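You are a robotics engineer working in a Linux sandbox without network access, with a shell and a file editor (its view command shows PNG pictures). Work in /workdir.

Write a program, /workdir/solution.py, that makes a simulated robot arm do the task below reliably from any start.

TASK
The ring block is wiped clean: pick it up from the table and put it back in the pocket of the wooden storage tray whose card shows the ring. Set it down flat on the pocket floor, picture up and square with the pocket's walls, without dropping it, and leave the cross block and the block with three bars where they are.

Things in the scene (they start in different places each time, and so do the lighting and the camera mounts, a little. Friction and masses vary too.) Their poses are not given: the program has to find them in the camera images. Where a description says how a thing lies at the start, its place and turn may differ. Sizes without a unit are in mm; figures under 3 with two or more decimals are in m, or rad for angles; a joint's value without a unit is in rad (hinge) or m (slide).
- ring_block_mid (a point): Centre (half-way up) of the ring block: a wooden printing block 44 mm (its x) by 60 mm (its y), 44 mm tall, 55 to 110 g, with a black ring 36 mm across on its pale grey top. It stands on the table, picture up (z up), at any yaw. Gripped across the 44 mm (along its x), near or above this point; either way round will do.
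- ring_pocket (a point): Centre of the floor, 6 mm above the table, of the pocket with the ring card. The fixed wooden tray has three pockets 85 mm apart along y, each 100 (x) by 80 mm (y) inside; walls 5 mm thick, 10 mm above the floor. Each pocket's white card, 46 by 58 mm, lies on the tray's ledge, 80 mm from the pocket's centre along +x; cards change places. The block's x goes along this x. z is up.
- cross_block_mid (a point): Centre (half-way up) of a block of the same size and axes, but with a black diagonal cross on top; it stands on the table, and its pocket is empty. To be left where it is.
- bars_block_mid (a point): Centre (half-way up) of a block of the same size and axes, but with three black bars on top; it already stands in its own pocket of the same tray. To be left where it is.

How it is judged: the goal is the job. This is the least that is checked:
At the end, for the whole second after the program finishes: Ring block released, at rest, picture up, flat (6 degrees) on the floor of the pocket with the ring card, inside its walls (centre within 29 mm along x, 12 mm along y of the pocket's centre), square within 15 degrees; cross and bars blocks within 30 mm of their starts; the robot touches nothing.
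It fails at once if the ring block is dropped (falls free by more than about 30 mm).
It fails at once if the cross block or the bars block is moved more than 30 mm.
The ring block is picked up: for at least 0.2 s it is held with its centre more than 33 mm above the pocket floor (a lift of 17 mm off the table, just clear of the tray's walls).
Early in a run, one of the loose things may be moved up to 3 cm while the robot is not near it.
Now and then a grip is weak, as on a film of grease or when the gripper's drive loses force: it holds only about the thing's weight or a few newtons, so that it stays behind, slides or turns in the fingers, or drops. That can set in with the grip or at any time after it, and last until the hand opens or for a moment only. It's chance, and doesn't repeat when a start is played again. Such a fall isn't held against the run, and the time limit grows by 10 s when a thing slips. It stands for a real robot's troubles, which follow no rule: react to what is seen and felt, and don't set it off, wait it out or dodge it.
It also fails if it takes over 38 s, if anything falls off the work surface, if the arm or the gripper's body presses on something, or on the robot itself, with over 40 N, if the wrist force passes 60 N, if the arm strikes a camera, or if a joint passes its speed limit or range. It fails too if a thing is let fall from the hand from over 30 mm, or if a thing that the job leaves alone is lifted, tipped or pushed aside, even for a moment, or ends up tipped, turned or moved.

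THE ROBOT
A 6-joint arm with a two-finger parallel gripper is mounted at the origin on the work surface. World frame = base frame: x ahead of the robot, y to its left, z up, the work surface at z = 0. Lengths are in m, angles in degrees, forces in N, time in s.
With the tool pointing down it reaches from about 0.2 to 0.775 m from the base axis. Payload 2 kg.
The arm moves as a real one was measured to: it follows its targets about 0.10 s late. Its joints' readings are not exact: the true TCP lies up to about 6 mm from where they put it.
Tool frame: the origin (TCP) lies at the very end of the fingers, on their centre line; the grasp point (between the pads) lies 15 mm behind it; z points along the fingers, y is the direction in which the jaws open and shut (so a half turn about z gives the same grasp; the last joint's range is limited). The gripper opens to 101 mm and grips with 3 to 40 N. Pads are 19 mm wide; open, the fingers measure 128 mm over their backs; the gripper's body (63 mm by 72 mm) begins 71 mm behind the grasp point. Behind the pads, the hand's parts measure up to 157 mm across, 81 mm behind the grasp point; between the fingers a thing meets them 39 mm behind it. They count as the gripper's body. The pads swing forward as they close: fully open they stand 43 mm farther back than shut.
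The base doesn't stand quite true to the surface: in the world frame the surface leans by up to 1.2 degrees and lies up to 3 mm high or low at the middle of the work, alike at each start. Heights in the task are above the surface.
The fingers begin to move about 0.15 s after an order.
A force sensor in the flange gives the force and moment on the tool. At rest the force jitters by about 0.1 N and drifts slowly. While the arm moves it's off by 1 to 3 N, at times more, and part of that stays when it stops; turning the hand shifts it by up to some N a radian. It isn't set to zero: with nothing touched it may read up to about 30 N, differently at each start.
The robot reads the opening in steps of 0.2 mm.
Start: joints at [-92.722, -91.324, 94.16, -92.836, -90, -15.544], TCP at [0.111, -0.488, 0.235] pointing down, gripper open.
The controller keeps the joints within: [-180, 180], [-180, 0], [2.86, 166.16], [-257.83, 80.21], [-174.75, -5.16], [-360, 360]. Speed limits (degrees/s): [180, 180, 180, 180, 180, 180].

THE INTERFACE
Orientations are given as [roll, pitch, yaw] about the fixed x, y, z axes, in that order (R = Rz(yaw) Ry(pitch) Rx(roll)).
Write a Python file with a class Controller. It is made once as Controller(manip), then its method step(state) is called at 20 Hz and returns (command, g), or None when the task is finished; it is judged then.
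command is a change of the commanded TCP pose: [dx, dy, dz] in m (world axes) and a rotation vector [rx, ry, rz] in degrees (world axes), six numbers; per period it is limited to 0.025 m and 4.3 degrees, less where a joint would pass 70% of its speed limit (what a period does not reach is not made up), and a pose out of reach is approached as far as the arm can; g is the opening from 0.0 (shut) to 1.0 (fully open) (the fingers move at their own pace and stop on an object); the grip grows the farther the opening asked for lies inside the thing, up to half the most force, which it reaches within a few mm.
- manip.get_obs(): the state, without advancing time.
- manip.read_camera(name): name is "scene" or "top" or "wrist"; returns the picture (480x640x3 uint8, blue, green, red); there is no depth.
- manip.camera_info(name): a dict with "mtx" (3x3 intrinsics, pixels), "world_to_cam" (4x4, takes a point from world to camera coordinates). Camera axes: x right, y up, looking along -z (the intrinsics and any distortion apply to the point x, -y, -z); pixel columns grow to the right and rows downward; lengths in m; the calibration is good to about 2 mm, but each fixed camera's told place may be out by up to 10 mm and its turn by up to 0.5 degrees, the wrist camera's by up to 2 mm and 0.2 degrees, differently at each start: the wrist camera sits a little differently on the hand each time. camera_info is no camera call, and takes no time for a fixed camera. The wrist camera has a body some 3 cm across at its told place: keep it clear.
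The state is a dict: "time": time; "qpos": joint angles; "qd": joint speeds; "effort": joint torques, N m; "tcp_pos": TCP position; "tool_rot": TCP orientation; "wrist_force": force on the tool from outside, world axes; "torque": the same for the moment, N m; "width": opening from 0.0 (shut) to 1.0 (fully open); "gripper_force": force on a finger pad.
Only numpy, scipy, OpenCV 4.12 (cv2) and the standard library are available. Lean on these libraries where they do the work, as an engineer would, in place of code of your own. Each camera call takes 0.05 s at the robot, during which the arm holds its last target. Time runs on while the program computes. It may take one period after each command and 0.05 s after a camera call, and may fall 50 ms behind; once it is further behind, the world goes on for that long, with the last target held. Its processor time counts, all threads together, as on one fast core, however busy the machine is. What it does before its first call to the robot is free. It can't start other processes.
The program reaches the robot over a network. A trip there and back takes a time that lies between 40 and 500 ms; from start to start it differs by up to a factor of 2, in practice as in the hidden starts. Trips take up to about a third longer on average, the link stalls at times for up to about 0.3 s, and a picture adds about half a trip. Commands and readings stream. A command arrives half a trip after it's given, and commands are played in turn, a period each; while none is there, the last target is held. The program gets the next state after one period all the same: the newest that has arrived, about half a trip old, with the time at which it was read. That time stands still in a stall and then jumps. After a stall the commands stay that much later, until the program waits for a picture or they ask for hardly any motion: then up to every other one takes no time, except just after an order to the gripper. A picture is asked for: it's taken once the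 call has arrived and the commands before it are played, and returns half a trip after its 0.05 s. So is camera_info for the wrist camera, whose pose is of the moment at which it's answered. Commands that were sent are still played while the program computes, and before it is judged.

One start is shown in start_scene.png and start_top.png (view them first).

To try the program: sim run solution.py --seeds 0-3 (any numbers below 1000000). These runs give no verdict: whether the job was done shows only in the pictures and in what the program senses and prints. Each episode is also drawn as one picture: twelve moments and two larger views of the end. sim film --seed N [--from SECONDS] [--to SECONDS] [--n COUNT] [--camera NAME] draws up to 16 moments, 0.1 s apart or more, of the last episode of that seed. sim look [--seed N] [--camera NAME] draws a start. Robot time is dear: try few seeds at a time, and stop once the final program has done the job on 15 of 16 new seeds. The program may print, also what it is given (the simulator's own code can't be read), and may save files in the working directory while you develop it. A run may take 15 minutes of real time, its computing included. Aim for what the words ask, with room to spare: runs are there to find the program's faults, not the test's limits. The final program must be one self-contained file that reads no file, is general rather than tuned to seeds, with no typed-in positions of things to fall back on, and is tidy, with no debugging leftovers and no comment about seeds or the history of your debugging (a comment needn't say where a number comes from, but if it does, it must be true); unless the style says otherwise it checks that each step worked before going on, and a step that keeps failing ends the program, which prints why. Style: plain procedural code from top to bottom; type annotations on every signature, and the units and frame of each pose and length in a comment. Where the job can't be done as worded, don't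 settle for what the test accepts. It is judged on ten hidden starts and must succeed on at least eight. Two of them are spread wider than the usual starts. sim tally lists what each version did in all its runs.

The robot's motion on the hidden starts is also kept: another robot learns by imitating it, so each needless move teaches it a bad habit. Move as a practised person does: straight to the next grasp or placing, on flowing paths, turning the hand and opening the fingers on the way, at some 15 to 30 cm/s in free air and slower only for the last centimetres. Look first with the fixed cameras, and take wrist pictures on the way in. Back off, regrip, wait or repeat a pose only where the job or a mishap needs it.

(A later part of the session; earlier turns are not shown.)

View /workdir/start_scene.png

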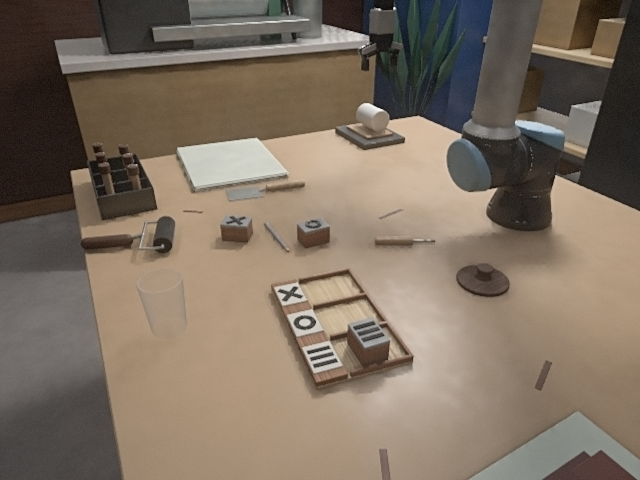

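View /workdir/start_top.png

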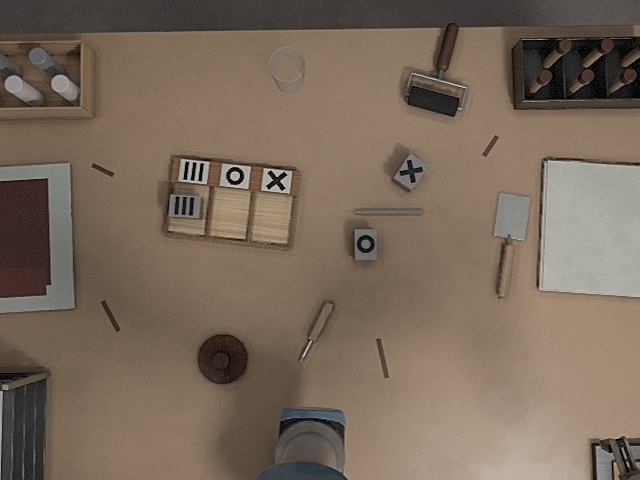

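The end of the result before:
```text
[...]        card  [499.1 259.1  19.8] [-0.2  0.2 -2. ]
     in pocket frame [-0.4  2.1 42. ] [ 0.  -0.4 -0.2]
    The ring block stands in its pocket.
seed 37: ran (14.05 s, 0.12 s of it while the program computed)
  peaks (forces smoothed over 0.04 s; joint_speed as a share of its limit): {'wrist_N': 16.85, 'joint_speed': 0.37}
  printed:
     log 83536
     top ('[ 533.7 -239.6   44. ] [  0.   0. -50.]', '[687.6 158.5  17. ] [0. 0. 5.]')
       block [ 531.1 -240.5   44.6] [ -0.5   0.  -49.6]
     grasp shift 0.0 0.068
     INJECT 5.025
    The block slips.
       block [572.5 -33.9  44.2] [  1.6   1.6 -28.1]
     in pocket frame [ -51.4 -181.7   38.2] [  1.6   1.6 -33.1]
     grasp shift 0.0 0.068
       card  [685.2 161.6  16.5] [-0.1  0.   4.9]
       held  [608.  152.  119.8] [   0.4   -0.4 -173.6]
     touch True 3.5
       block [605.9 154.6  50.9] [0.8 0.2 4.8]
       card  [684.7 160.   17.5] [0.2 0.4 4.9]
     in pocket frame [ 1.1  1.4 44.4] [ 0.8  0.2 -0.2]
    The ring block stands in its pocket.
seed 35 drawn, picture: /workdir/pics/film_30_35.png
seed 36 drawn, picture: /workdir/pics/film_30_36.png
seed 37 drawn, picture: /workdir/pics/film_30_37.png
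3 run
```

```bash
cd /workdir; (cat dbg.py hook.py; echo "_cond=lambda T,st:True;_N=4;_G=0.44")>f1.py
(cat dbg.py hook.py; echo "_cond=lambda T,st:len(_L['pics'])==3;_N=7;_G=0.44")>f2.py
sim run f1.py --seeds 38; sim run f2.py --seeds 33
```

```bash
cd /workdir; sed -n 1,400p solution.py
```

```bash
cd /workdir; sed -n '401,$p' solution.py
```

```text
seed 38: ran (12.91 s, 0.12 s of it while the program computed)
  peaks (forces smoothed over 0.04 s; joint_speed as a share of its limit): {'wrist_N': 10.3, 'joint_speed': 0.52}
  printed:
     log 83635
     top ('[ 420.5 -249.8   44. ] [ 0.  0. 74.]', '[566.   88.1  17. ] [ 0.  0. -4.]')
       block [ 414.  -259.2   50.4] [-1.2  1.4 73.1]
     grasp shift 0.0 0.068
     INJECT 3.6833
    The block slips.
       block [ 412.8 -260.2   51.3] [-1.4  1.3 73.2]
     in pocket frame [ -48.6 -358.2   45.3] [-1.4  1.3 77.2]
     grasp shift 0.0 0.068
       card  [559.8  83.3  20.8] [-0.2  0.3 -3.6]
       held  [485.1  93.1 118.3] [  0.6   0.1 175.4]
     touch True 1.8
       block [479.1  89.4  55.1] [-1.5 -0.9 -4.4]
       card  [559.5  82.7  21.4] [-0.2  0.4 -3.4]
     in pocket frame [-0.6  1.1 44.7] [-1.5 -0.9 -0.4]
    The ring block stands in its pocket.
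seed 38 drawn, picture: /workdir/pics/film_31_38.png
1 run
seed 33: ran (37.53 s, 0.52 s of it while the program computed)
  peaks (forces smoothed over 0.04 s; joint_speed as a share of its limit): {'wrist_N': 15.57, 'joint_speed': 0.38}
  printed:
     log 83721
     top ('[ 368.7 -367.4   44. ] [ 0.  0. 46.]', '[728.7  32.8  17. ] [0. 0. 5.]')
       block [ 376.6 -368.    46.9] [ 0.2  0.4 46. ]
     grasp shift 0.0 0.068
       card  [735.4  34.6  18.3] [-0.3  0.5  5.6]
       held  [648.7  25.7 120.8] [   0.1   -0.4 -176.4]
     INJECT 5.7583
    The block slips.
    The block slips.
       block [731.1  29.9  30.2] [-3.3 -5.2  4.9]
    The block has fallen over.
     fallen ('[641.6 -76.3  24.9] [  0.   0. 170.]', array([0.044, 0.06 , 0.044]))
     touch True 15.6
    The block has fallen over.
     fallen ('[641.6 -79.3  32.9] [  0.   0. 170.]', array([0.044, 0.044, 0.06 ]))
     touch True 18.4
       block [641.3 -82.3  43.4] [  1.   -0.4 -10.6]
     in pocket frame [ -23.9 -108.2   36.1] [  1.   -0.4 -15.6]
     grasp shift 0.0 0.068
       card  [734.8  35.2  18. ] [-0.3 -0.1  5.8]
       held  [655.5  26.9 121.7] [   0.4    0.5 -176. ]
     touch True 5.6
       block [655.2  27.4  50.3] [0.1 0.6 4.7]
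       card  [734.5  33.8  18.8] [-0.5  0.1  5.6]
     in pocket frame [ 0.5  0.5 42.5] [ 0.1  0.6 -0.3]
    The ring block stands in its pocket.
seed 33 drawn, picture: /workdir/pics/film_32_33.png
1 run
```

```text
"""Put the ring block into the tray pocket whose card shows the ring.

The top camera finds the block and the tray. A wrist picture on the way in
refines each of them, the block is set down by touch, and a last wrist picture
checks the result. A block that slips from the hand is found and picked again.

Lengths are in m, angles in rad, forces in N and times in s, unless a comment
says otherwise. A pose is a 4x4 matrix from a thing's own frame to the world
frame. A "face" is a pale rectangle with a black mark (a block's top or a
card); its frame lies at the mark's centre, x along the short side, z outward.
"""
from dataclasses import dataclass
from typing import Any, Generator, NamedTuple, Optional

import cv2
import numpy as np
from scipy.interpolate import BSpline
from scipy.optimize import least_squares
from scipy.spatial.transform import Rotation

Array = np.ndarray
Command = tuple[list[float], float]  # TCP change (m, degrees, world axes), opening (0 to 1)


class Face(NamedTuple):
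    size: tuple[float, float]  # m, along the face's x and y
    thickness: float  # m, of the pale plate
    relief: float  # m, of the mark above the plate
    radii: tuple[float, float]  # m, inner and outer edge of the ring
    shown: float = np.inf  # m, the outline can be seen up to this far along x from the centre


# The things, in m, each in its own frame.
BLOCK_SIZE = (0.044, 0.060)
BLOCK_HEIGHT = 0.044
BLOCK_FACE = Face((0.043, 0.059), 0.0035, 0.0013, (0.0088, 0.0182))
HELD_FACE = BLOCK_FACE._replace(shown=0.013)  # the fingers hide its sides
CARD_FACE = Face((0.046, 0.058), 0.002, 0.0, (0.0096, 0.0190))
POCKET_SIZE = (0.100, 0.080)
POCKET_PITCH = 0.085
WALL = 0.005
FLOOR_HEIGHT = 0.006  # above the table
CARD_HEIGHT = 0.017  # above the table
CARD_TO_POCKET = (-0.080, 0.0, FLOOR_HEIGHT - CARD_HEIGHT)
PLATE = 0.005  # the pale plate and the mark on the block's wood
# A fallen block on its side, on its end and upside down: its size across the jaws, along the
# way it has to be rolled, and upward (m), and whether the plate shows at the end that must come up.
FALLEN = (((0.060, 0.044, 0.044), True), ((0.044, 0.044, 0.060), True), ((0.044, 0.060, 0.044), False))

# The pictures.
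CELL = 0.0015  # m per pixel of a plan view
MIN_MATCH = {"ring": 0.6, "cross": 0.75, "bars": 0.72}  # least correlation with a mark's template

# The hand, in m.
FULL_OPENING = 0.101
FINGER_SIZE = (0.0135, 0.019)  # thickness, width
GRIP_DEPTH = 0.033  # TCP below the block's top: the pads hold it just above its middle
AS_GRIPPED = np.array([[0, 1, 0, 0], [1, 0, 0, 0], [0, 0, -1, -GRIP_DEPTH], [0, 0, 0, 1]])  # block's top, tool frame
SQUEEZE = 0.012  # opening asked for inside the block, enough for the full grip
APPROACH_PLAY = (0.024, 0.016, 0.010)  # opening beyond the block; the less, the nearer another block is
RELEASE_PLAY = 0.018
FINGER_CLEARANCE = 0.006  # wanted between a finger and another block

# The motion.
PERIOD = 0.05  # s
LOOK_HEIGHT = 0.065  # m, TCP above the block's top for a wrist picture
CARRY_HEIGHT = 0.075  # m, carried block's bottom above the table: clears the other blocks
TRAVEL_SPEED = 0.28  # m/s
NEAR_SPEED = 0.16  # m/s
LOWER_SPEED = 0.12  # m/s
TOUCH_SPEED = 0.008  # m/s
TOUCH_LEAD = 0.0014  # m, target below the measured TCP while feeling for the floor
TURN_SPEED = np.radians(70.0)  # rad/s
TILT_SPEED = np.radians(52.0)  # rad/s; tilting the hand swings the whole arm
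FIRM_GRIP = 12.0  # N on a pad
TOUCH_FORCE = 4.0  # N
BUMP_FORCE = 14.0  # N
FLAT = np.radians(6.0)  # rad, a block seen to lean less counts as flat
ATTEMPTS = 4
UP = np.array([0.0, 0.0, 1.0])  # world frame


class TaskFailed(Exception):
    """A step cannot be done; the message says why."""


class View(NamedTuple):
    lab: Array  # the picture in CIE Lab
    projection: Array  # 3x4, world frame (m) to homogeneous pixels


@dataclass
class Robot:
    manip: Any
    state: dict[str, Any]  # newest readings
    target: Array  # commanded TCP pose (m, world frame)
    opening: float  # commanded opening (m)
    span: float  # the block's width (m) across the latest grip
    wrist_projection: Array  # 3x4, tool frame (m) to homogeneous wrist pixels


# ---------------------------------------------------------------- geometry

def make_pose(position: Any, rotvec: Any = (0.0, 0.0, 0.0)) -> Array:
    """Pose from a position (m) and a rotation vector (rad) in the parent frame."""
    pose = np.eye(4)
    pose[:3, :3] = cv2.Rodrigues(np.array(rotvec, float))[0]
    pose[:3, 3] = position
    return pose


def transform(matrix: Array, points: Array) -> Array:
    """Apply a pose or a projection to points (..., 3) in m."""
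    return points @ matrix[:3, :3].T + matrix[:3, 3]


def moved_to(pose: Array, position: Array) -> Array:
    """The pose with another position (m, same frame)."""
    return make_pose(position - pose[:3, 3]) @ pose


def turn_between(start: Array, end: Array) -> Array:
    """Rotation vector (rad, world axes) from one world pose to another."""
    return Rotation.from_matrix(end[:3, :3] @ start[:3, :3].T).as_rotvec()


def tilt_of(pose: Array) -> float:
    """Angle (rad) between a pose's z and its parent frame's z."""
    return float(np.arccos(np.clip(pose[2, 2], -1.0, 1.0)))


def levelled(face: Array) -> Array:
    """The face pose (m, world frame) with its tilt taken out."""
    return make_pose(face[:3, 3], UP * np.arctan2(face[1, 0], face[0, 0]))


def outline(size: tuple[float, float]) -> tuple[Array, Array]:
    """Points on a centred rectangle (m, its own frame) and their outward normals."""
    normals = np.repeat([[1.0, 0, 0], [0, 1, 0], [-1, 0, 0], [0, -1, 0]], 12, axis=0)
    along = np.cross(UP, normals) * np.tile(np.linspace(-0.85, 0.85, 12), 4)[:, None]
    return (normals + along) * [size[0] / 2, size[1] / 2, 0.0], normals


def spun(points: Array, yaws: Array) -> Array:
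    """Points (n, 3; m) turned about z by each yaw (rad): (yaws, n, 3)."""
    return points @ Rotation.from_rotvec(np.outer(yaws, UP)).as_matrix().transpose(0, 2, 1)


# ------------------------------------------------------------------ vision

def projection_of(info: dict[str, Any]) -> Array:
    """3x4 matrix from the world frame (m) to a camera's homogeneous pixels."""
    return np.asarray(info["mtx"]) @ np.diag([1.0, -1.0, -1.0]) @ np.asarray(info["world_to_cam"])[:3]


def eye_of(projection: Array) -> Array:
    """A camera's position (m) in the frame that its projection starts from."""
    return -np.linalg.solve(projection[:, :3], projection[:, 3])


def make_view(picture: Array, projection: Array) -> View:
    """Pair a denoised picture with its projection from the world frame."""
    lab = cv2.cvtColor(picture, cv2.COLOR_BGR2Lab).astype(np.float32)
    lab[..., 0] *= 0.3  # shadows change the lightness far more than the colour
    return View(cv2.GaussianBlur(lab, (0, 0), 0.7), projection)


def along_sight(view: View, point: Array, height: float) -> Array:
    """Where the line of sight through a point meets a height (m, world frame)."""
    eye = eye_of(view.projection)
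    return eye + (point - eye) * (eye[2] - height) / (eye[2] - point[2])


def to_pixels(view: View, points: Array) -> Array:
    """Pixels (..., 2) of points (..., 3; m, world frame)."""
    image = transform(view.projection, points)
    return image[..., :2] / image[..., 2:]


def colours_at(view: View, points: Array) -> Array:
    """Colours seen at a grid of points (rows, columns, 3; m, world frame)."""
    pixels = to_pixels(view, points).astype(np.float32)
    return cv2.remap(view.lab, pixels, None, cv2.INTER_LINEAR, borderMode=cv2.BORDER_REPLICATE)


def paleness(view: View, centre: Array, colours: Array) -> Array:
    """Likeness (0 to 1) of colours to the ground of the mark at centre (m, world frame)."""
    grid = np.mgrid[-0.015:0.015:15j, -0.015:0.015:15j, 0:1].reshape(3, 15, 15).T
    patch = colours_at(view, centre + grid).reshape(-1, 3)
    ground = np.median(patch[patch[:, 0] >= np.percentile(patch[:, 0], 65)], axis=0)
    return 1.0 / (1.0 + np.sum((colours - ground) ** 2, axis=-1) / 6.0 ** 2)


def mark_templates(mark: str) -> list[Array]:
    """Pictures of the "ring", "cross" or "bars" in their distinct turns, as in a plan view."""
    half = round(0.019 / CELL)
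    y, x = np.mgrid[-half:half + 1, -half:half + 1] * CELL  # m from the mark's centre
    turned = [(x + 1j * y) * np.exp(1j * yaw) for yaw in np.radians(np.arange(0, 180, 10))]
    if mark == "ring":
        gaps = [np.abs(np.hypot(x, y) - np.mean(BLOCK_FACE.radii)) - np.ptp(BLOCK_FACE.radii) / 2]
    elif mark == "cross":
        gaps = [np.minimum(np.abs(p.real), np.abs(p.imag)) - 0.0045 for p in turned[:9]]
    else:
        gaps = [np.maximum(np.abs((p.real + 0.0075) % 0.015 - 0.0075) - 0.0047, np.abs(p.imag) - 0.018)
                for p in turned]
    return [np.clip(0.5 + gap / 0.003, 0.0, 1.0).astype(np.float32) for gap in gaps]


def plan_view(view: View, near: Array, reach: float) -> tuple[Array, Array]:
    """The level plane within reach (m) of near (m, world frame), and its map from pixels to the world."""
    half = round(reach / CELL)
    x, y, z = near - [half * CELL, half * CELL, 0.0]  # m, world frame
    to_world = np.array([[CELL, 0, x], [0, CELL, y], [0, 0, z], [0, 0, 1]])
    plan = cv2.warpPerspective(view.lab, view.projection @ to_world, (2 * half + 1,) * 2,
                               flags=cv2.INTER_LINEAR | cv2.WARP_INVERSE_MAP, borderValue=cv2.mean(view.lab))
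    return plan, to_world[:3]


def find_marks(view: View, mark: str, near: Array, reach: float) -> list[Array]:
    """Centres (m, world frame) of marks within reach (m) of near and at its height, best first."""
    plan, to_world = plan_view(view, near, reach + 0.019)
    plan = plan[..., 0].copy()
    templates = mark_templates(mark)
    side = len(templates[0])
    scores = np.max([cv2.matchTemplate(plan, t, cv2.TM_CCOEFF_NORMED) for t in templates], axis=0)
    centres = []
    for _ in range(6):
        _, score, _, (column, row) = cv2.minMaxLoc(scores)
        if score < MIN_MATCH[mark]:
            break
        if plan[row:row + side, column:column + side].std() > 3.0:
            centres.append(to_world @ [column + side // 2, row + side // 2, 1.0])
        cv2.circle(scores, (column, row), side, 0.0, -1)
    return centres


def orient_face(view: View, centre: Array, size: tuple[float, float]) -> Array:
    """Level pose (m, world frame) of the face of this size (m) round a mark's centre."""
    points, normals = outline(size)
    yaws = np.radians(np.arange(-90.0, 90.0, 2.0))
    score = np.zeros(len(yaws))
    for offset in (-0.003, -0.0015, 0.0015, 0.003):  # m outside the outline
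        colours = colours_at(view, centre + spun(points + offset * normals, yaws))
        score -= np.sign(offset) * paleness(view, centre, colours).mean(axis=1)
    return make_pose(centre, UP * yaws[np.argmax(score)])


def fit_tray(view: View, centre: Array) -> tuple[float, Array]:
    """Take the mark at centre (m, world frame) as one of three cards in a row.

    Returns how well that fits (up to 1) and the card's pose (m, world frame).
    """
    points, normals = outline(CARD_FACE.size)
    yaws = np.radians(np.arange(-90.0, 90.0, 1.0))
    cards = []
    for slot in range(-2, 3):
        rim = points + [0.0, slot * POCKET_PITCH, 0.0]  # m, card frame
        inside, outside = (paleness(view, centre, colours_at(view, centre + spun(rim + d * normals, yaws)))
                           for d in (-0.003, 0.003))
        cards.append((inside - outside).mean(axis=1))
    rows = np.array([cards[first:first + 3] for first in range(3)])
    fit = (rows.min(axis=1) + rows.mean(axis=1)) / 2
    row, best = np.unravel_index(np.argmax(fit), fit.shape)

    # The pocket lies on that side of the card where walls stand out from a floor.
    points, normals = outline(POCKET_SIZE)
    bands = np.array([points + normals * WALL / 2, points - normals * 2 * WALL]) + CARD_TO_POCKET
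    poses = [make_pose(centre, UP * (yaws[best] + flip)) for flip in (0.0, np.pi)]
    contrast = [np.median(np.linalg.norm(np.diff(colours_at(view, transform(pose, bands)), axis=0), axis=-1))
                for pose in poses]
    return float(fit[row, best]), poses[int(np.argmax(contrast))]


def edge_errors(change: Array, face: Array, projection: Array, points: Array, lines: Array) -> Array:
    """Distances (mm on the face) of points (m, face frame) from their image lines.

    change (m, rad; face frame) is first applied to the face's pose (m, world frame).
    """
    image = transform(projection @ face @ make_pose(change[:3], change[3:]), points)
    return np.sum(image * lines, axis=1) / image[:, 2]


def refine_face(view: View, face: Array, model: Face) -> Optional[Array]:
    """Fit the pose (m, world frame) of a ring face to its edges; None if they do not fit."""
    rim, rim_normals = outline(model.size)
    shown = np.abs(rim[:, 0]) < model.shown
    rim, rim_normals = rim[shown] - UP * model.relief, rim_normals[shown]
    eye = eye_of(view.projection @ face)  # m, face frame
    rim[np.sum((eye - rim) * rim_normals, axis=1) > 0, 2] -= model.thickness  # sides in view are pale too
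    spokes = spun(np.eye(3)[:1], np.radians(np.arange(0, 360, 10)))[:, 0]
    points = np.vstack([rim, spokes * model.radii[0], spokes * model.radii[1]])  # m, face frame
    normals = np.vstack([rim_normals, spokes, -spokes])  # lead away from the pale ground
    for span in (0.005, 0.003, 0.002):  # m searched on either side of each edge
        offsets = np.arange(-span, span, 0.0002)
        colours = colours_at(view, transform(face, points[:, None] + normals[:, None] * offsets[:, None]))
        slope = np.linalg.norm(np.gradient(colours, axis=1), axis=-1)
        leaving = -np.gradient(paleness(view, face[:3, 3], colours), axis=1) * slope
        leaving[len(rim):] = -np.gradient(colours[len(rim):, :, 0], axis=1)  # the ring is dark even in a shadow
        weights = slope ** 3 * (np.abs(offsets - offsets[leaving.argmax(axis=1), None]) < 0.0011) + 1e-9
        edges = points + normals * (weights @ offsets / weights.sum(axis=1))[:, None]  # m, face frame
        to_image = view.projection @ face
        lines = np.cross(transform(to_image, edges), transform(to_image, edges + 0.001 * np.cross(UP, normals)))
        scale = np.linalg.norm(np.diff(to_pixels(view, transform(face, 0.01 * spokes[::18])), axis=0)) / 20  # pixels per mm
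        lines /= scale * np.linalg.norm(lines[:, :2], axis=1, keepdims=True)
        fit = least_squares(edge_errors, np.zeros(6), args=(face, view.projection, points, lines),
                            loss="cauchy", f_scale=120 * span, x_scale=[0.001] * 3 + [0.03] * 3,
                            ftol=1e-3, max_nfev=12)
        face = face @ make_pose(fit.x[:3], fit.x[3:])
    return face if np.mean(np.abs(fit.fun) < 0.65) > 0.7 else None


def locate_block(view: View, near: Array, reach: float, card: Array) -> Optional[Array]:
    """Pose of the ring block's top within reach of near, told from the card's pose (m, world frame)."""
    for centre in find_marks(view, "ring", near, reach):
        top = refine_face(view, orient_face(view, centre, BLOCK_FACE.size), BLOCK_FACE)
        over_card = np.linalg.norm(along_sight(view, centre, card[2, 3]) - card[:3, 3]) < 0.04
        if top is None or tilt_of(top) > np.radians(35.0):
            continue
        if not over_card or top[2, 3] > card[2, 3] + 0.028:
            return top
    return None


def locate_card(view: View, card: Array) -> Optional[Array]:
    """The ring card's pose (m, world frame), shifted to where a wrist view shows it."""
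    for centre in find_marks(view, "ring", card[:3, 3], 0.045):
        seen = refine_face(view, moved_to(card, centre), CARD_FACE)
        if seen is not None and abs(seen[2, 3] - card[2, 3]) < 0.018:
            return moved_to(card, seen[:3, 3])
    return None


def locate_held_block(view: View, hand: Array) -> Optional[Array]:
    """Pose (m, tool frame) of the held block's top, given the TCP's (m, world frame).

    Between the pads the block can only slide along them and turn about the tool's y.
    """
    for slide in (0.0, 0.008, 0.016):  # m along the fingers
        guess = hand @ make_pose(UP * slide) @ AS_GRIPPED  # m, world frame
        for centre in find_marks(view, "ring", guess[:3, 3], 0.025):
            top = refine_face(view, moved_to(guess, centre), HELD_FACE)
            if top is not None:
                top = np.linalg.inv(hand) @ top
                pitch = np.arcsin(-top[0, 2])
                turn = make_pose(np.zeros(3), (0.0, pitch if abs(pitch) > FLAT else 0.0, 0.0))
                return moved_to(turn @ AS_GRIPPED, top[:3, 3] * [1.0, 0.0, 1.0])
    return None


def other_blocks(view: View, near: Array, reach: float, card: Array) -> list[Array]:
    """Poses of the cross and bars blocks' tops within reach of near, without their cards (m, world frame)."""
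    tops = []
    for centre in find_marks(view, "cross", near, reach) + find_marks(view, "bars", near, reach):
        if np.linalg.norm(centre - near) > BLOCK_SIZE[0] and not is_on_ledge(view, centre, card):
            tops.append(orient_face(view, centre, BLOCK_FACE.size))
    return tops


def is_on_ledge(view: View, point: Array, card: Array) -> bool:
    """Whether a point is seen against the row of cards through the ring card (m, world frame)."""
    x, y, _ = transform(np.linalg.inv(card), along_sight(view, point, card[2, 3]))  # m, card frame
    return bool(abs(x) < 0.03 and abs(y) < 2.5 * POCKET_PITCH)


def materials(view: View, plan: Array) -> Array:
    """How much (0 to 1) each pixel of a plan view is redder (wood) and greyer (plate) than the table."""
    lightness, a, b = np.median(view.lab[:260:4, ::4], axis=(0, 1)) - [0, 128, 128]  # the rows above the fingers
    tint = (plan[..., 1] - 128 + 1j * (plan[..., 2] - 128)) / (a + 1j * b)
    grey = np.clip((0.5 - tint.real) / 0.3, 0.0, 1.0)
    wood = np.clip((-np.angle(tint, deg=True) - 4.0) / 7.0, 0.0, 1.0) * (1.0 - grey)
    wood[plan[..., 0] > 1.12 * lightness] = 0.0  # glare
    return np.dstack([wood, grey]).astype(np.float32)


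def find_wood(view: View, near: Array, reach: float) -> Optional[Array]:
    """Centre of a patch of wood as large as a block within reach of near (m, world frame)."""
    plan, to_world = plan_view(view, near, reach)
    radius = np.hypot(*np.mgrid[-36:37, -36:37]) * CELL  # m
    core, surround = radius < 0.02, np.abs(radius - 0.048) < 0.006
    scores = cv2.filter2D(materials(view, plan)[..., 0], -1, core / core.sum() - 1.3 * surround / surround.sum())
    _, score, _, pixel = cv2.minMaxLoc(scores)
    return to_world @ [*pixel, 1.0] if score > 0.45 else None


def locate_fallen_block(view: View, near: Array, table: float) -> Optional[tuple[Array, Array]]:
    """Pose (m, world frame) and size (m) of a fallen block on a table at this height (m, world frame).

    The pose lies at the block's centre, z up, y toward the side that has to come up.
    """
    y, x = np.mgrid[-30:31, -30:31] * CELL  # m from the centre
    best, found = 0.55, None
    for size, plate_shows in FALLEN:
        plan, to_world = plan_view(view, along_sight(view, near, table + size[2]), 0.075)
        seen = materials(view, plan)
        for yaw in np.radians(np.arange(0, 360 if plate_shows else 180, 5)):
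            p = (x + 1j * y) * np.exp(-1j * yaw)  # m, the pose's x and y
            outside = np.maximum(np.abs(p.real) - size[0] / 2, np.abs(p.imag) - size[1] / 2)  # m
            plate = (outside < 0) & (p.imag > size[1] / 2 - PLATE) & plate_shows
            template = np.dstack([(outside < 0) & ~plate, plate]).astype(np.float32)
            _, score, _, (column, row) = cv2.minMaxLoc(cv2.matchTemplate(seen, template, cv2.TM_CCOEFF_NORMED))
```

```text
            if score > best:
                centre = to_world @ [column + 30, row + 30, 1.0] - UP * size[2] / 2  # m, world frame
                best, found = score, (make_pose(centre, UP * yaw), np.array(size))
    return found


def survey(view: View) -> Optional[tuple[Array, Array]]:
    """Poses (m, world frame) of the ring block's top and of the ring card in a top view."""
    eye = eye_of(view.projection)  # m, world frame
    rings = find_marks(view, "ring", np.r_[eye[:2], CARD_HEIGHT], 0.6)
    if len(rings) < 2:
        return None
    trays = [fit_tray(view, centre) for centre in rings[:3]]
    best = int(np.argmax([fit for fit, _ in trays]))
    if trays[best][0] < 0.2:
        return None
    top = along_sight(view, rings[1 if best == 0 else 0], BLOCK_HEIGHT)  # m, world frame
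    return orient_face(view, top, BLOCK_FACE.size), trays[best][1]


# ------------------------------------------------------------------ sensing

def measured_pose(state: dict[str, Any]) -> Array:
    """TCP pose (m, world frame) as the joints put it."""
    return make_pose(state["tcp_pos"], Rotation.from_euler("xyz", state["tool_rot"], degrees=True).as_rotvec())


def is_holding(robot: Robot) -> bool:
    """Whether something as wide as the block keeps the closed fingers apart."""
    return robot.state["width"] * FULL_OPENING > robot.span - 0.003


# ------------------------------------------------------------------- motion

def send(robot: Robot, pose: Array) -> Generator[Command, None, None]:
    """Command a TCP pose (m, world frame) for one period."""
    change = np.r_[pose[:3, 3] - robot.target[:3, 3], np.degrees(turn_between(robot.target, pose))]
    robot.target = pose
    yield change.tolist(), robot.opening / FULL_OPENING


def halt(robot: Robot) -> Generator[Command, None, None]:
    """Take the target back to where the hand was last measured, so that it does not run on."""
    hand = measured_pose(robot.state)[:3, 3]  # m, world frame
    periods = 1 + int(np.linalg.norm(hand - robot.target[:3, 3]) / 0.022)
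    for position in np.linspace(robot.target[:3, 3], hand, periods + 1)[1:]:
        yield from send(robot, moved_to(robot.target, position))


def plan_path(start: Array, corners: list[Array], goal: Array, speed: float,
              turn_speed: float = TURN_SPEED) -> list[Array]:
    """TCP poses, one a period, on a smooth path that rounds the corners (m, world frame; m/s, rad/s).

    The hand turns as it travels sideways, so it keeps its turn in a vertical lift.
    """
    points = np.array([start[:3, 3], *corners, goal[:3, 3]])
    degree = min(2, len(points) - 1)
    knots = np.r_[[0.0] * degree, np.linspace(0, 1, len(points) - degree + 1), [1.0] * degree]
    u = np.linspace(0.0, 1.0, 300)
    curve = BSpline(knots, points, degree)
    sideways = np.r_[0.0, np.cumsum(np.linalg.norm(np.diff(points[:, :2], axis=0), axis=1) + 1e-6)]
    turn = BSpline(knots, np.outer(sideways / sideways[-1], turn_between(start, goal)), degree)
    spans = np.maximum(np.linalg.norm(np.diff(curve(u), axis=0), axis=1) / speed,
                       np.linalg.norm(np.diff(turn(u), axis=0), axis=1) / turn_speed)  # s
    clock = np.r_[0.0, np.cumsum(spans + 1e-9)]  # s at full speed
    pace = np.convolve(np.ones(int(np.ceil(clock[-1] / PERIOD))), np.hanning(10)[1:-1])
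    steps = np.interp(np.cumsum(pace) / pace.sum() * clock[-1], clock, u)
    attitude = moved_to(start, np.zeros(3))
    return [make_pose(position, rotvec) @ attitude for position, rotvec in zip(curve(steps), turn(steps))]


def follow(robot: Robot, path: list[Array], loaded: bool = False) -> Generator[Command, None, bool]:
    """Play TCP poses (m, world frame); False on a bump or, if loaded, when the block slips."""
    rest = np.array(robot.state["wrist_force"])  # N, world axes
    first_grip = robot.state["gripper_force"]  # N
    for pose in path:
        heading = pose[:3, 3] - robot.target[:3, 3]  # m, world axes
        yield from send(robot, pose)
        sinking = heading[2] < -0.5 * np.linalg.norm(heading)
        slackened = robot.state["gripper_force"] < FIRM_GRIP < first_grip
        if loaded and (not is_holding(robot) or (sinking and slackened)):
            print("The block slips.")
            if sinking:  # the fingers would come down on it
                yield from halt(robot)
            return False
        if (rest - robot.state["wrist_force"]) @ heading > BUMP_FORCE * np.linalg.norm(heading):
            print("The hand met something on its way.")
            yield from halt(robot)
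            return False
    return True


def touch_down(robot: Robot, rest: float, depth: float) -> Generator[Command, None, bool]:
    """Sink by at most depth (m) until the upward force passes its free value rest (N).

    The target leads the measured height only a little, which bounds the force however late the link is.
    """
    lowest = robot.target[2, 3] - depth  # m, world frame
    for _ in range(150):
        if robot.state["wrist_force"][2] - rest > TOUCH_FORCE:
            yield from halt(robot)
            return True
        if robot.target[2, 3] < lowest or not is_holding(robot):
            break
        sink = np.clip(robot.target[2, 3] - robot.state["tcp_pos"][2] + TOUCH_LEAD, 0.0, TOUCH_SPEED * PERIOD)  # m
        yield from send(robot, make_pose(-UP * sink) @ robot.target)
    return False


def close_fingers(robot: Robot) -> Generator[Command, None, bool]:
    """Grip; True once the fingers press firmly on the block."""
    robot.opening = robot.span - SQUEEZE
    moving_at = robot.state["time"]  # s, when the fingers were last seen short of the block
    for _ in range(40):
        yield from send(robot, robot.target)
        if not is_holding(robot):
            break
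        if robot.state["width"] * FULL_OPENING > robot.span + 0.002:
            moving_at = robot.state["time"]
        elif robot.state["gripper_force"] > FIRM_GRIP:
            return True
        elif robot.state["time"] - moving_at > 0.4:
            break
    print("The grip is not firm.")
    return False


def open_fingers(robot: Robot, opening: float) -> Generator[Command, None, None]:
    """Open to a width (m), and wait until the fingers stand clear of the block."""
    robot.opening = opening
    for _ in range(40):
        if robot.state["width"] * FULL_OPENING > robot.span + 0.005:
            return
        yield from send(robot, robot.target)
    raise TaskFailed("the fingers do not open")


def settle(robot: Robot) -> Generator[Command, None, Array]:
    """Wait, if need be, until the readings show the hand at its target; returns its pose (m, world frame)."""
    for _ in range(15):
        hand = measured_pose(robot.state)
        short = np.linalg.norm(hand[:3, 3] - robot.target[:3, 3])  # m
        if short < 0.002 and np.linalg.norm(turn_between(hand, robot.target)) < 0.015:
            return hand
        yield from send(robot, robot.target)
    robot.target = hand  # the controller does not make up what it could not reach
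    return hand


def wrist_view(robot: Robot) -> Generator[Command, None, View]:
    """Take a wrist picture as a move runs out."""
    yield from send(robot, robot.target)
    picture = robot.manip.read_camera("wrist")
    robot.state = robot.manip.get_obs()
    hand = yield from settle(robot)  # m, world frame
    return make_view(picture, robot.wrist_projection @ np.linalg.inv(hand))


def grip(robot: Robot) -> Generator[Command, None, bool]:
    """Close on the block, and once more if the first grip is not firm."""
    opening = robot.opening  # m
    for _ in range(2):
        if (yield from close_fingers(robot)):
            return True
        yield from open_fingers(robot, opening)
    return False


def look_from(robot: Robot, goal: Array) -> Generator[Command, None, View]:
    """Go to a TCP pose (m, world frame), keeping high on the way, and take a wrist picture."""
    here, there = robot.target[:3, 3], goal[:3, 3]  # m, world frame
    if here[2] > there[2] + 0.05:
        corner = 0.85 * there + 0.15 * here + UP * 0.05
    else:
        corner = np.r_[here[:2], there[2]]
    if not (yield from follow(robot, plan_path(robot.target, [corner], goal, TRAVEL_SPEED))):
        raise TaskFailed("the hand's way is not free")
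    return (yield from wrist_view(robot))


# --------------------------------------------------------------------- task

def hand_over(face: Array, height: float, like: Array) -> Array:
    """TCP pose (m, world frame) at height (m) over a face, the jaws along its x.

    Of the two ways round it takes the one whose x is nearer to like (world axes).
    """
    poses = [face @ make_pose(UP * height, UP * yaw) @ make_pose(np.zeros(3), (np.pi, 0, 0))
             for yaw in (-np.pi / 2, np.pi / 2)]
    return poses[int(np.argmax([pose[:3, 0] @ like for pose in poses]))]


def first_look(robot: Robot) -> tuple[Array, Array]:
    """Rough poses (m, world frame) of the ring block's top and the ring card, from the top camera."""
    projection = projection_of(robot.manip.camera_info("top"))
    for _ in range(ATTEMPTS):
        found = survey(make_view(robot.manip.read_camera("top"), projection))
        if found is not None:
            return found
    raise TaskFailed("the top camera does not show both the ring block and the ring card")


def look_at_block(robot: Robot, block: Array, card: Array, like: Array,
                  table: float) -> Generator[Command, None, tuple[View, Array]]:
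    """Go above where the block's top is thought to be and measure its pose (m, world frame).

    If it is not there, look from higher up; if it has fallen over, roll it upright on the
    table, which lies at this height (m, world frame).
    """
    for _ in range(ATTEMPTS):
        for height, back, reach in ((LOOK_HEIGHT, 0.0, 0.12), (0.2, 0.05, 0.28)):  # m
            view = yield from look_from(robot, hand_over(levelled(block), height, like) @ make_pose((back, 0, 0)))
            seen = locate_block(view, block[:3, 3], reach, card)
            if seen is not None:
                return view, seen
            wood = find_wood(view, block[:3, 3], reach + 0.03)
            if wood is not None:
                break
        else:
            raise TaskFailed("the ring block is not to be seen")
        print("The block has fallen over.")
        block = yield from roll_over(robot, wood, card, table)
        like = robot.target[:3, 0]
    raise TaskFailed("the ring block cannot be turned picture up")


def roll_over(robot: Robot, near: Array, card: Array, table: float) -> Generator[Command, None, Array]:
    """Give the fallen block near this point a quarter turn; returns its upper side's pose (m, world frame)."""
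    above = moved_to(robot.target, near + UP * 0.085) @ make_pose((-0.045, -0.009, 0.0))  # camera nearly over it
    view = yield from look_from(robot, above)
    found = locate_fallen_block(view, near, table)
    if found is None:
        raise TaskFailed("it cannot be made out how the fallen block lies")
    fallen, (robot.span, length, height) = found
    for other in other_blocks(view, near, 0.13, card):
        if np.all(np.abs((np.linalg.inv(fallen) @ other)[:2, 3]) < [robot.span / 2 + 0.05, 0.12]):
            raise TaskFailed("another block leaves no room to roll the fallen block over")

    # The hand grips leaning 45 degrees to one side and lets go leaning as far to the other.
    robot.opening = robot.span + APPROACH_PLAY[0]
    grasp = hand_over(fallen @ make_pose(np.zeros(3), (-np.pi / 4, 0, 0)), -0.012, robot.target[:3, 0])
    lead_in = grasp @ make_pose(-UP * 0.07)  # m, world frame
    yield from follow(robot, plan_path(robot.target, [], lead_in, TRAVEL_SPEED, TILT_SPEED))
    hand = yield from settle(robot)  # m, world frame
    if np.linalg.norm(hand[:3, 3] - lead_in[:3, 3]) > 0.03:
        raise TaskFailed("the tilted hand cannot get to the fallen block")
    reached = yield from follow(robot, plan_path(robot.target, [], grasp, LOWER_SPEED))
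    if reached and (yield from grip(robot)):
        margin = 0.005 if is_off_tray(fallen[:3, 3], card) else 0.02  # m covered by touch
        roll = make_pose(UP * ((length - height) / 2 + margin), (np.pi / 2, 0, 0))  # m, the fallen block's frame
        goal = fallen @ roll @ np.linalg.inv(fallen) @ grasp
        corners = [pose[:3, 3] + UP * 0.035 for pose in (grasp, goal)]  # m, world frame
        if (yield from follow(robot, plan_path(robot.target, corners, goal, LOWER_SPEED, TILT_SPEED), loaded=True)):
            yield from touch_down(robot, robot.state["wrist_force"][2], margin + 0.012)
        yield from open_fingers(robot, robot.span + RELEASE_PLAY)
    yield from follow(robot, plan_path(robot.target, [], robot.target @ make_pose(-UP * 0.06), NEAR_SPEED))
    return fallen @ make_pose(UP * (length - height / 2))


def is_off_tray(point: Array, card: Array) -> bool:
    """Whether a block at this point is surely clear of the ring card's tray (m, world frame)."""
    x, y, _ = transform(np.linalg.inv(card), point)  # m, card frame
    return bool(not -0.18 < x < 0.07 or abs(y) > 3 * POCKET_PITCH)


def plan_grasp(view: View, block: Array, card: Array) -> tuple[Array, float]:
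    """Spot on the block's top (pose, m, world frame) and opening (m) that keep off the other blocks."""
    others = [np.linalg.inv(other) @ block  # from the block's frame to theirs
              for other in other_blocks(view, block[:3, 3], 0.105, card)]
    options = []
    for shift in (0.0, -0.007, 0.007, -0.014, 0.014):  # m along the block's y
        for opening in np.add(BLOCK_SIZE[0], APPROACH_PLAY):  # m
            fingers = np.vstack([outline(FINGER_SIZE)[0] + [side * (opening + FINGER_SIZE[0]) / 2, shift, 0.0]
                                 for side in (-1, 1)])  # m, block frame
            gaps = [(np.abs(transform(other, fingers)[:, :2]) - np.divide(BLOCK_SIZE, 2)).max(axis=1).min()
                    for other in others]  # m
            options.append((min(gaps + [FINGER_CLEARANCE]), shift, opening))
    gap, shift, opening = options[int(np.argmax([option[0] for option in options]))]
    if gap < 0.0:
        raise TaskFailed("another block leaves no room for the fingers")
    return block @ make_pose((0.0, shift, 0.0)), opening


def pick(robot: Robot, view: View, block: Array, card: Array) -> Generator[Command, None, bool]:
    """Go down over the block and grip it (poses of its top and the ring card in m, world frame)."""
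    spot, robot.opening = plan_grasp(view, block if tilt_of(block) > FLAT else levelled(block), card)
    robot.span = BLOCK_SIZE[0]
    grasp = hand_over(spot, -GRIP_DEPTH, robot.target[:3, 0])
    corners = [transform(spot, UP * height) for height in (0.04, 0.0)]  # m, world frame
    reached = yield from follow(robot, plan_path(robot.target, corners, grasp, NEAR_SPEED))
    return reached and (yield from grip(robot))


def carry(robot: Robot, card: Array, like: Array) -> Generator[Command, None, bool]:
    """Take the block in one arch to above the card's pocket (pose, m, world frame); False if it is lost."""
    for extra in (0.0, 0.03):  # m higher after a bump
        height = CARRY_HEIGHT + extra - FLOOR_HEIGHT + BLOCK_HEIGHT - GRIP_DEPTH  # m, TCP above the floor
        goal = hand_over(card @ make_pose(CARD_TO_POCKET), height, like)
        summit = np.r_[transform(robot.target, -0.04 * UP)[:2], goal[2, 3] + 0.005]  # m, world frame
        across = goal[:3, 3] - summit  # m, world axes
        corners = [summit, summit + across * min(0.5, 0.08 / np.linalg.norm(across))]
        if (yield from follow(robot, plan_path(robot.target, corners, goal, TRAVEL_SPEED), loaded=True)):
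            return True
        if not is_holding(robot):
            return False
    raise TaskFailed("the way to the tray is not free")


def look_at_card(robot: Robot, card: Array) -> Generator[Command, None, tuple[View, Array]]:
    """Measure the ring card's pose (m, world frame) from above its pocket."""
    for _ in range(ATTEMPTS):
        view = yield from wrist_view(robot)
        seen = locate_card(view, card)
        if seen is not None:
            return view, seen
        freer = robot.target @ make_pose((-0.015, 0.0, -0.02))  # m, world frame: the fingers hide less
        yield from follow(robot, plan_path(robot.target, [], freer, NEAR_SPEED))
    raise TaskFailed("the wrist camera does not show the ring card")


def set_down(robot: Robot, view: View, card: Array) -> Generator[Command, None, None]:
    """Lower the block onto the floor of the card's pocket (pose, m, world frame), unless it is lost."""
    home = card @ make_pose(CARD_TO_POCKET + UP * BLOCK_HEIGHT)  # m, world frame: the block's top when done
    rest = robot.state["wrist_force"][2]  # N
    for _ in range(ATTEMPTS):
        held = locate_held_block(view, measured_pose(robot.state))  # m, tool frame
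        if held is None:
            held, margin = AS_GRIPPED, 0.027  # the margin (m) above the floor is covered by touch
        elif held[2, 3] < 0.001 - GRIP_DEPTH and abs(held[0, 3]) < 0.004 and abs(held[0, 2]) < np.sin(FLAT):
            held, margin = AS_GRIPPED, 0.0035
        else:
            margin = 0.007  # it has slid or turned, or was gripped off centre
        goal = hand_over(home, margin - GRIP_DEPTH, robot.target[:3, 0]) @ AS_GRIPPED @ np.linalg.inv(held)
        drop = max(robot.target[2, 3] - goal[2, 3], 0.0)  # m
        corners = [goal[:3, 3] + UP * drop * share for share in (0.8, 0.4)]  # m, world frame
        if (yield from follow(robot, plan_path(robot.target, corners, goal, LOWER_SPEED), loaded=True)):
            if not (yield from touch_down(robot, rest, margin + 0.009)):
                print("The floor gave no push: the block slides in the fingers.")
            return
        if is_holding(robot):
            view = yield from wrist_view(robot)
        if not is_holding(robot):
            return
    raise TaskFailed("the block cannot be lowered into its pocket")


def is_home(block: Array, card: Array) -> bool:
    """Whether the block stands flat and square in the card's pocket (poses in m, world frame)."""
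    top = np.linalg.inv(card @ make_pose(CARD_TO_POCKET)) @ block  # m, pocket frame
    inside = np.all(np.abs(top[:3, 3] - UP * BLOCK_HEIGHT) < [0.026, 0.010, 0.008])
    return bool(inside and tilt_of(top) < FLAT and abs(top[1, 0]) < np.sin(np.radians(6.0)))


def do_task(robot: Robot) -> Generator[Command, None, None]:
    """The whole job; after a mishap it starts over from where the block then lies."""
    block, card = first_look(robot)  # poses, m, world frame
    placing_x = hand_over(card, 0.0, robot.target[:3, 0])[:3, 0]  # tool x over the pocket, world axes
    robot.opening = robot.span + APPROACH_PLAY[0]
    view, block = yield from look_at_block(robot, block, card, placing_x + robot.target[:3, 0], 0.0)
    table = block[2, 3] - BLOCK_HEIGHT  # m, world frame
    for _ in range(ATTEMPTS):
        if (yield from pick(robot, view, block, card)):
            if (yield from carry(robot, card, placing_x)):
                view, card = yield from look_at_card(robot, card)
                yield from set_down(robot, view, card)
            hand = measured_pose(robot.state)  # m, world frame
            block = moved_to(hand @ AS_GRIPPED, np.r_[hand[:2, 3], FLOOR_HEIGHT + BLOCK_HEIGHT])
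            yield from open_fingers(robot, robot.span + RELEASE_PLAY)
        view, block = yield from look_at_block(robot, block, card, robot.target[:3, 0], table)
        seen = locate_card(view, card)
        card = card if seen is None else seen
        if is_home(block, card):
            print("The ring block stands in its pocket.")
            return
    raise TaskFailed(f"the ring block is not in its pocket after {ATTEMPTS} tries")


class Controller:
    """Plays the task's commands, one a period."""

    def __init__(self, manip: Any) -> None:
        cv2.setNumThreads(1)
        make_view(np.zeros((8, 8, 3), np.uint8), np.eye(3, 4))  # OpenCV builds its Lab tables on first use
        wrist_projection = projection_of(manip.camera_info("wrist"))
        state = manip.get_obs()
        start = measured_pose(state)  # m, world frame
        self.robot = Robot(manip, state, start, FULL_OPENING, BLOCK_SIZE[0], wrist_projection @ start)
        self.commands = do_task(self.robot)

    def step(self, state: dict[str, Any]) -> Optional[Command]:
        self.robot.state = state
        try:
            return next(self.commands, None)
        except TaskFailed as reason:
            print(f"Stopped: {reason}.")
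            return None
```

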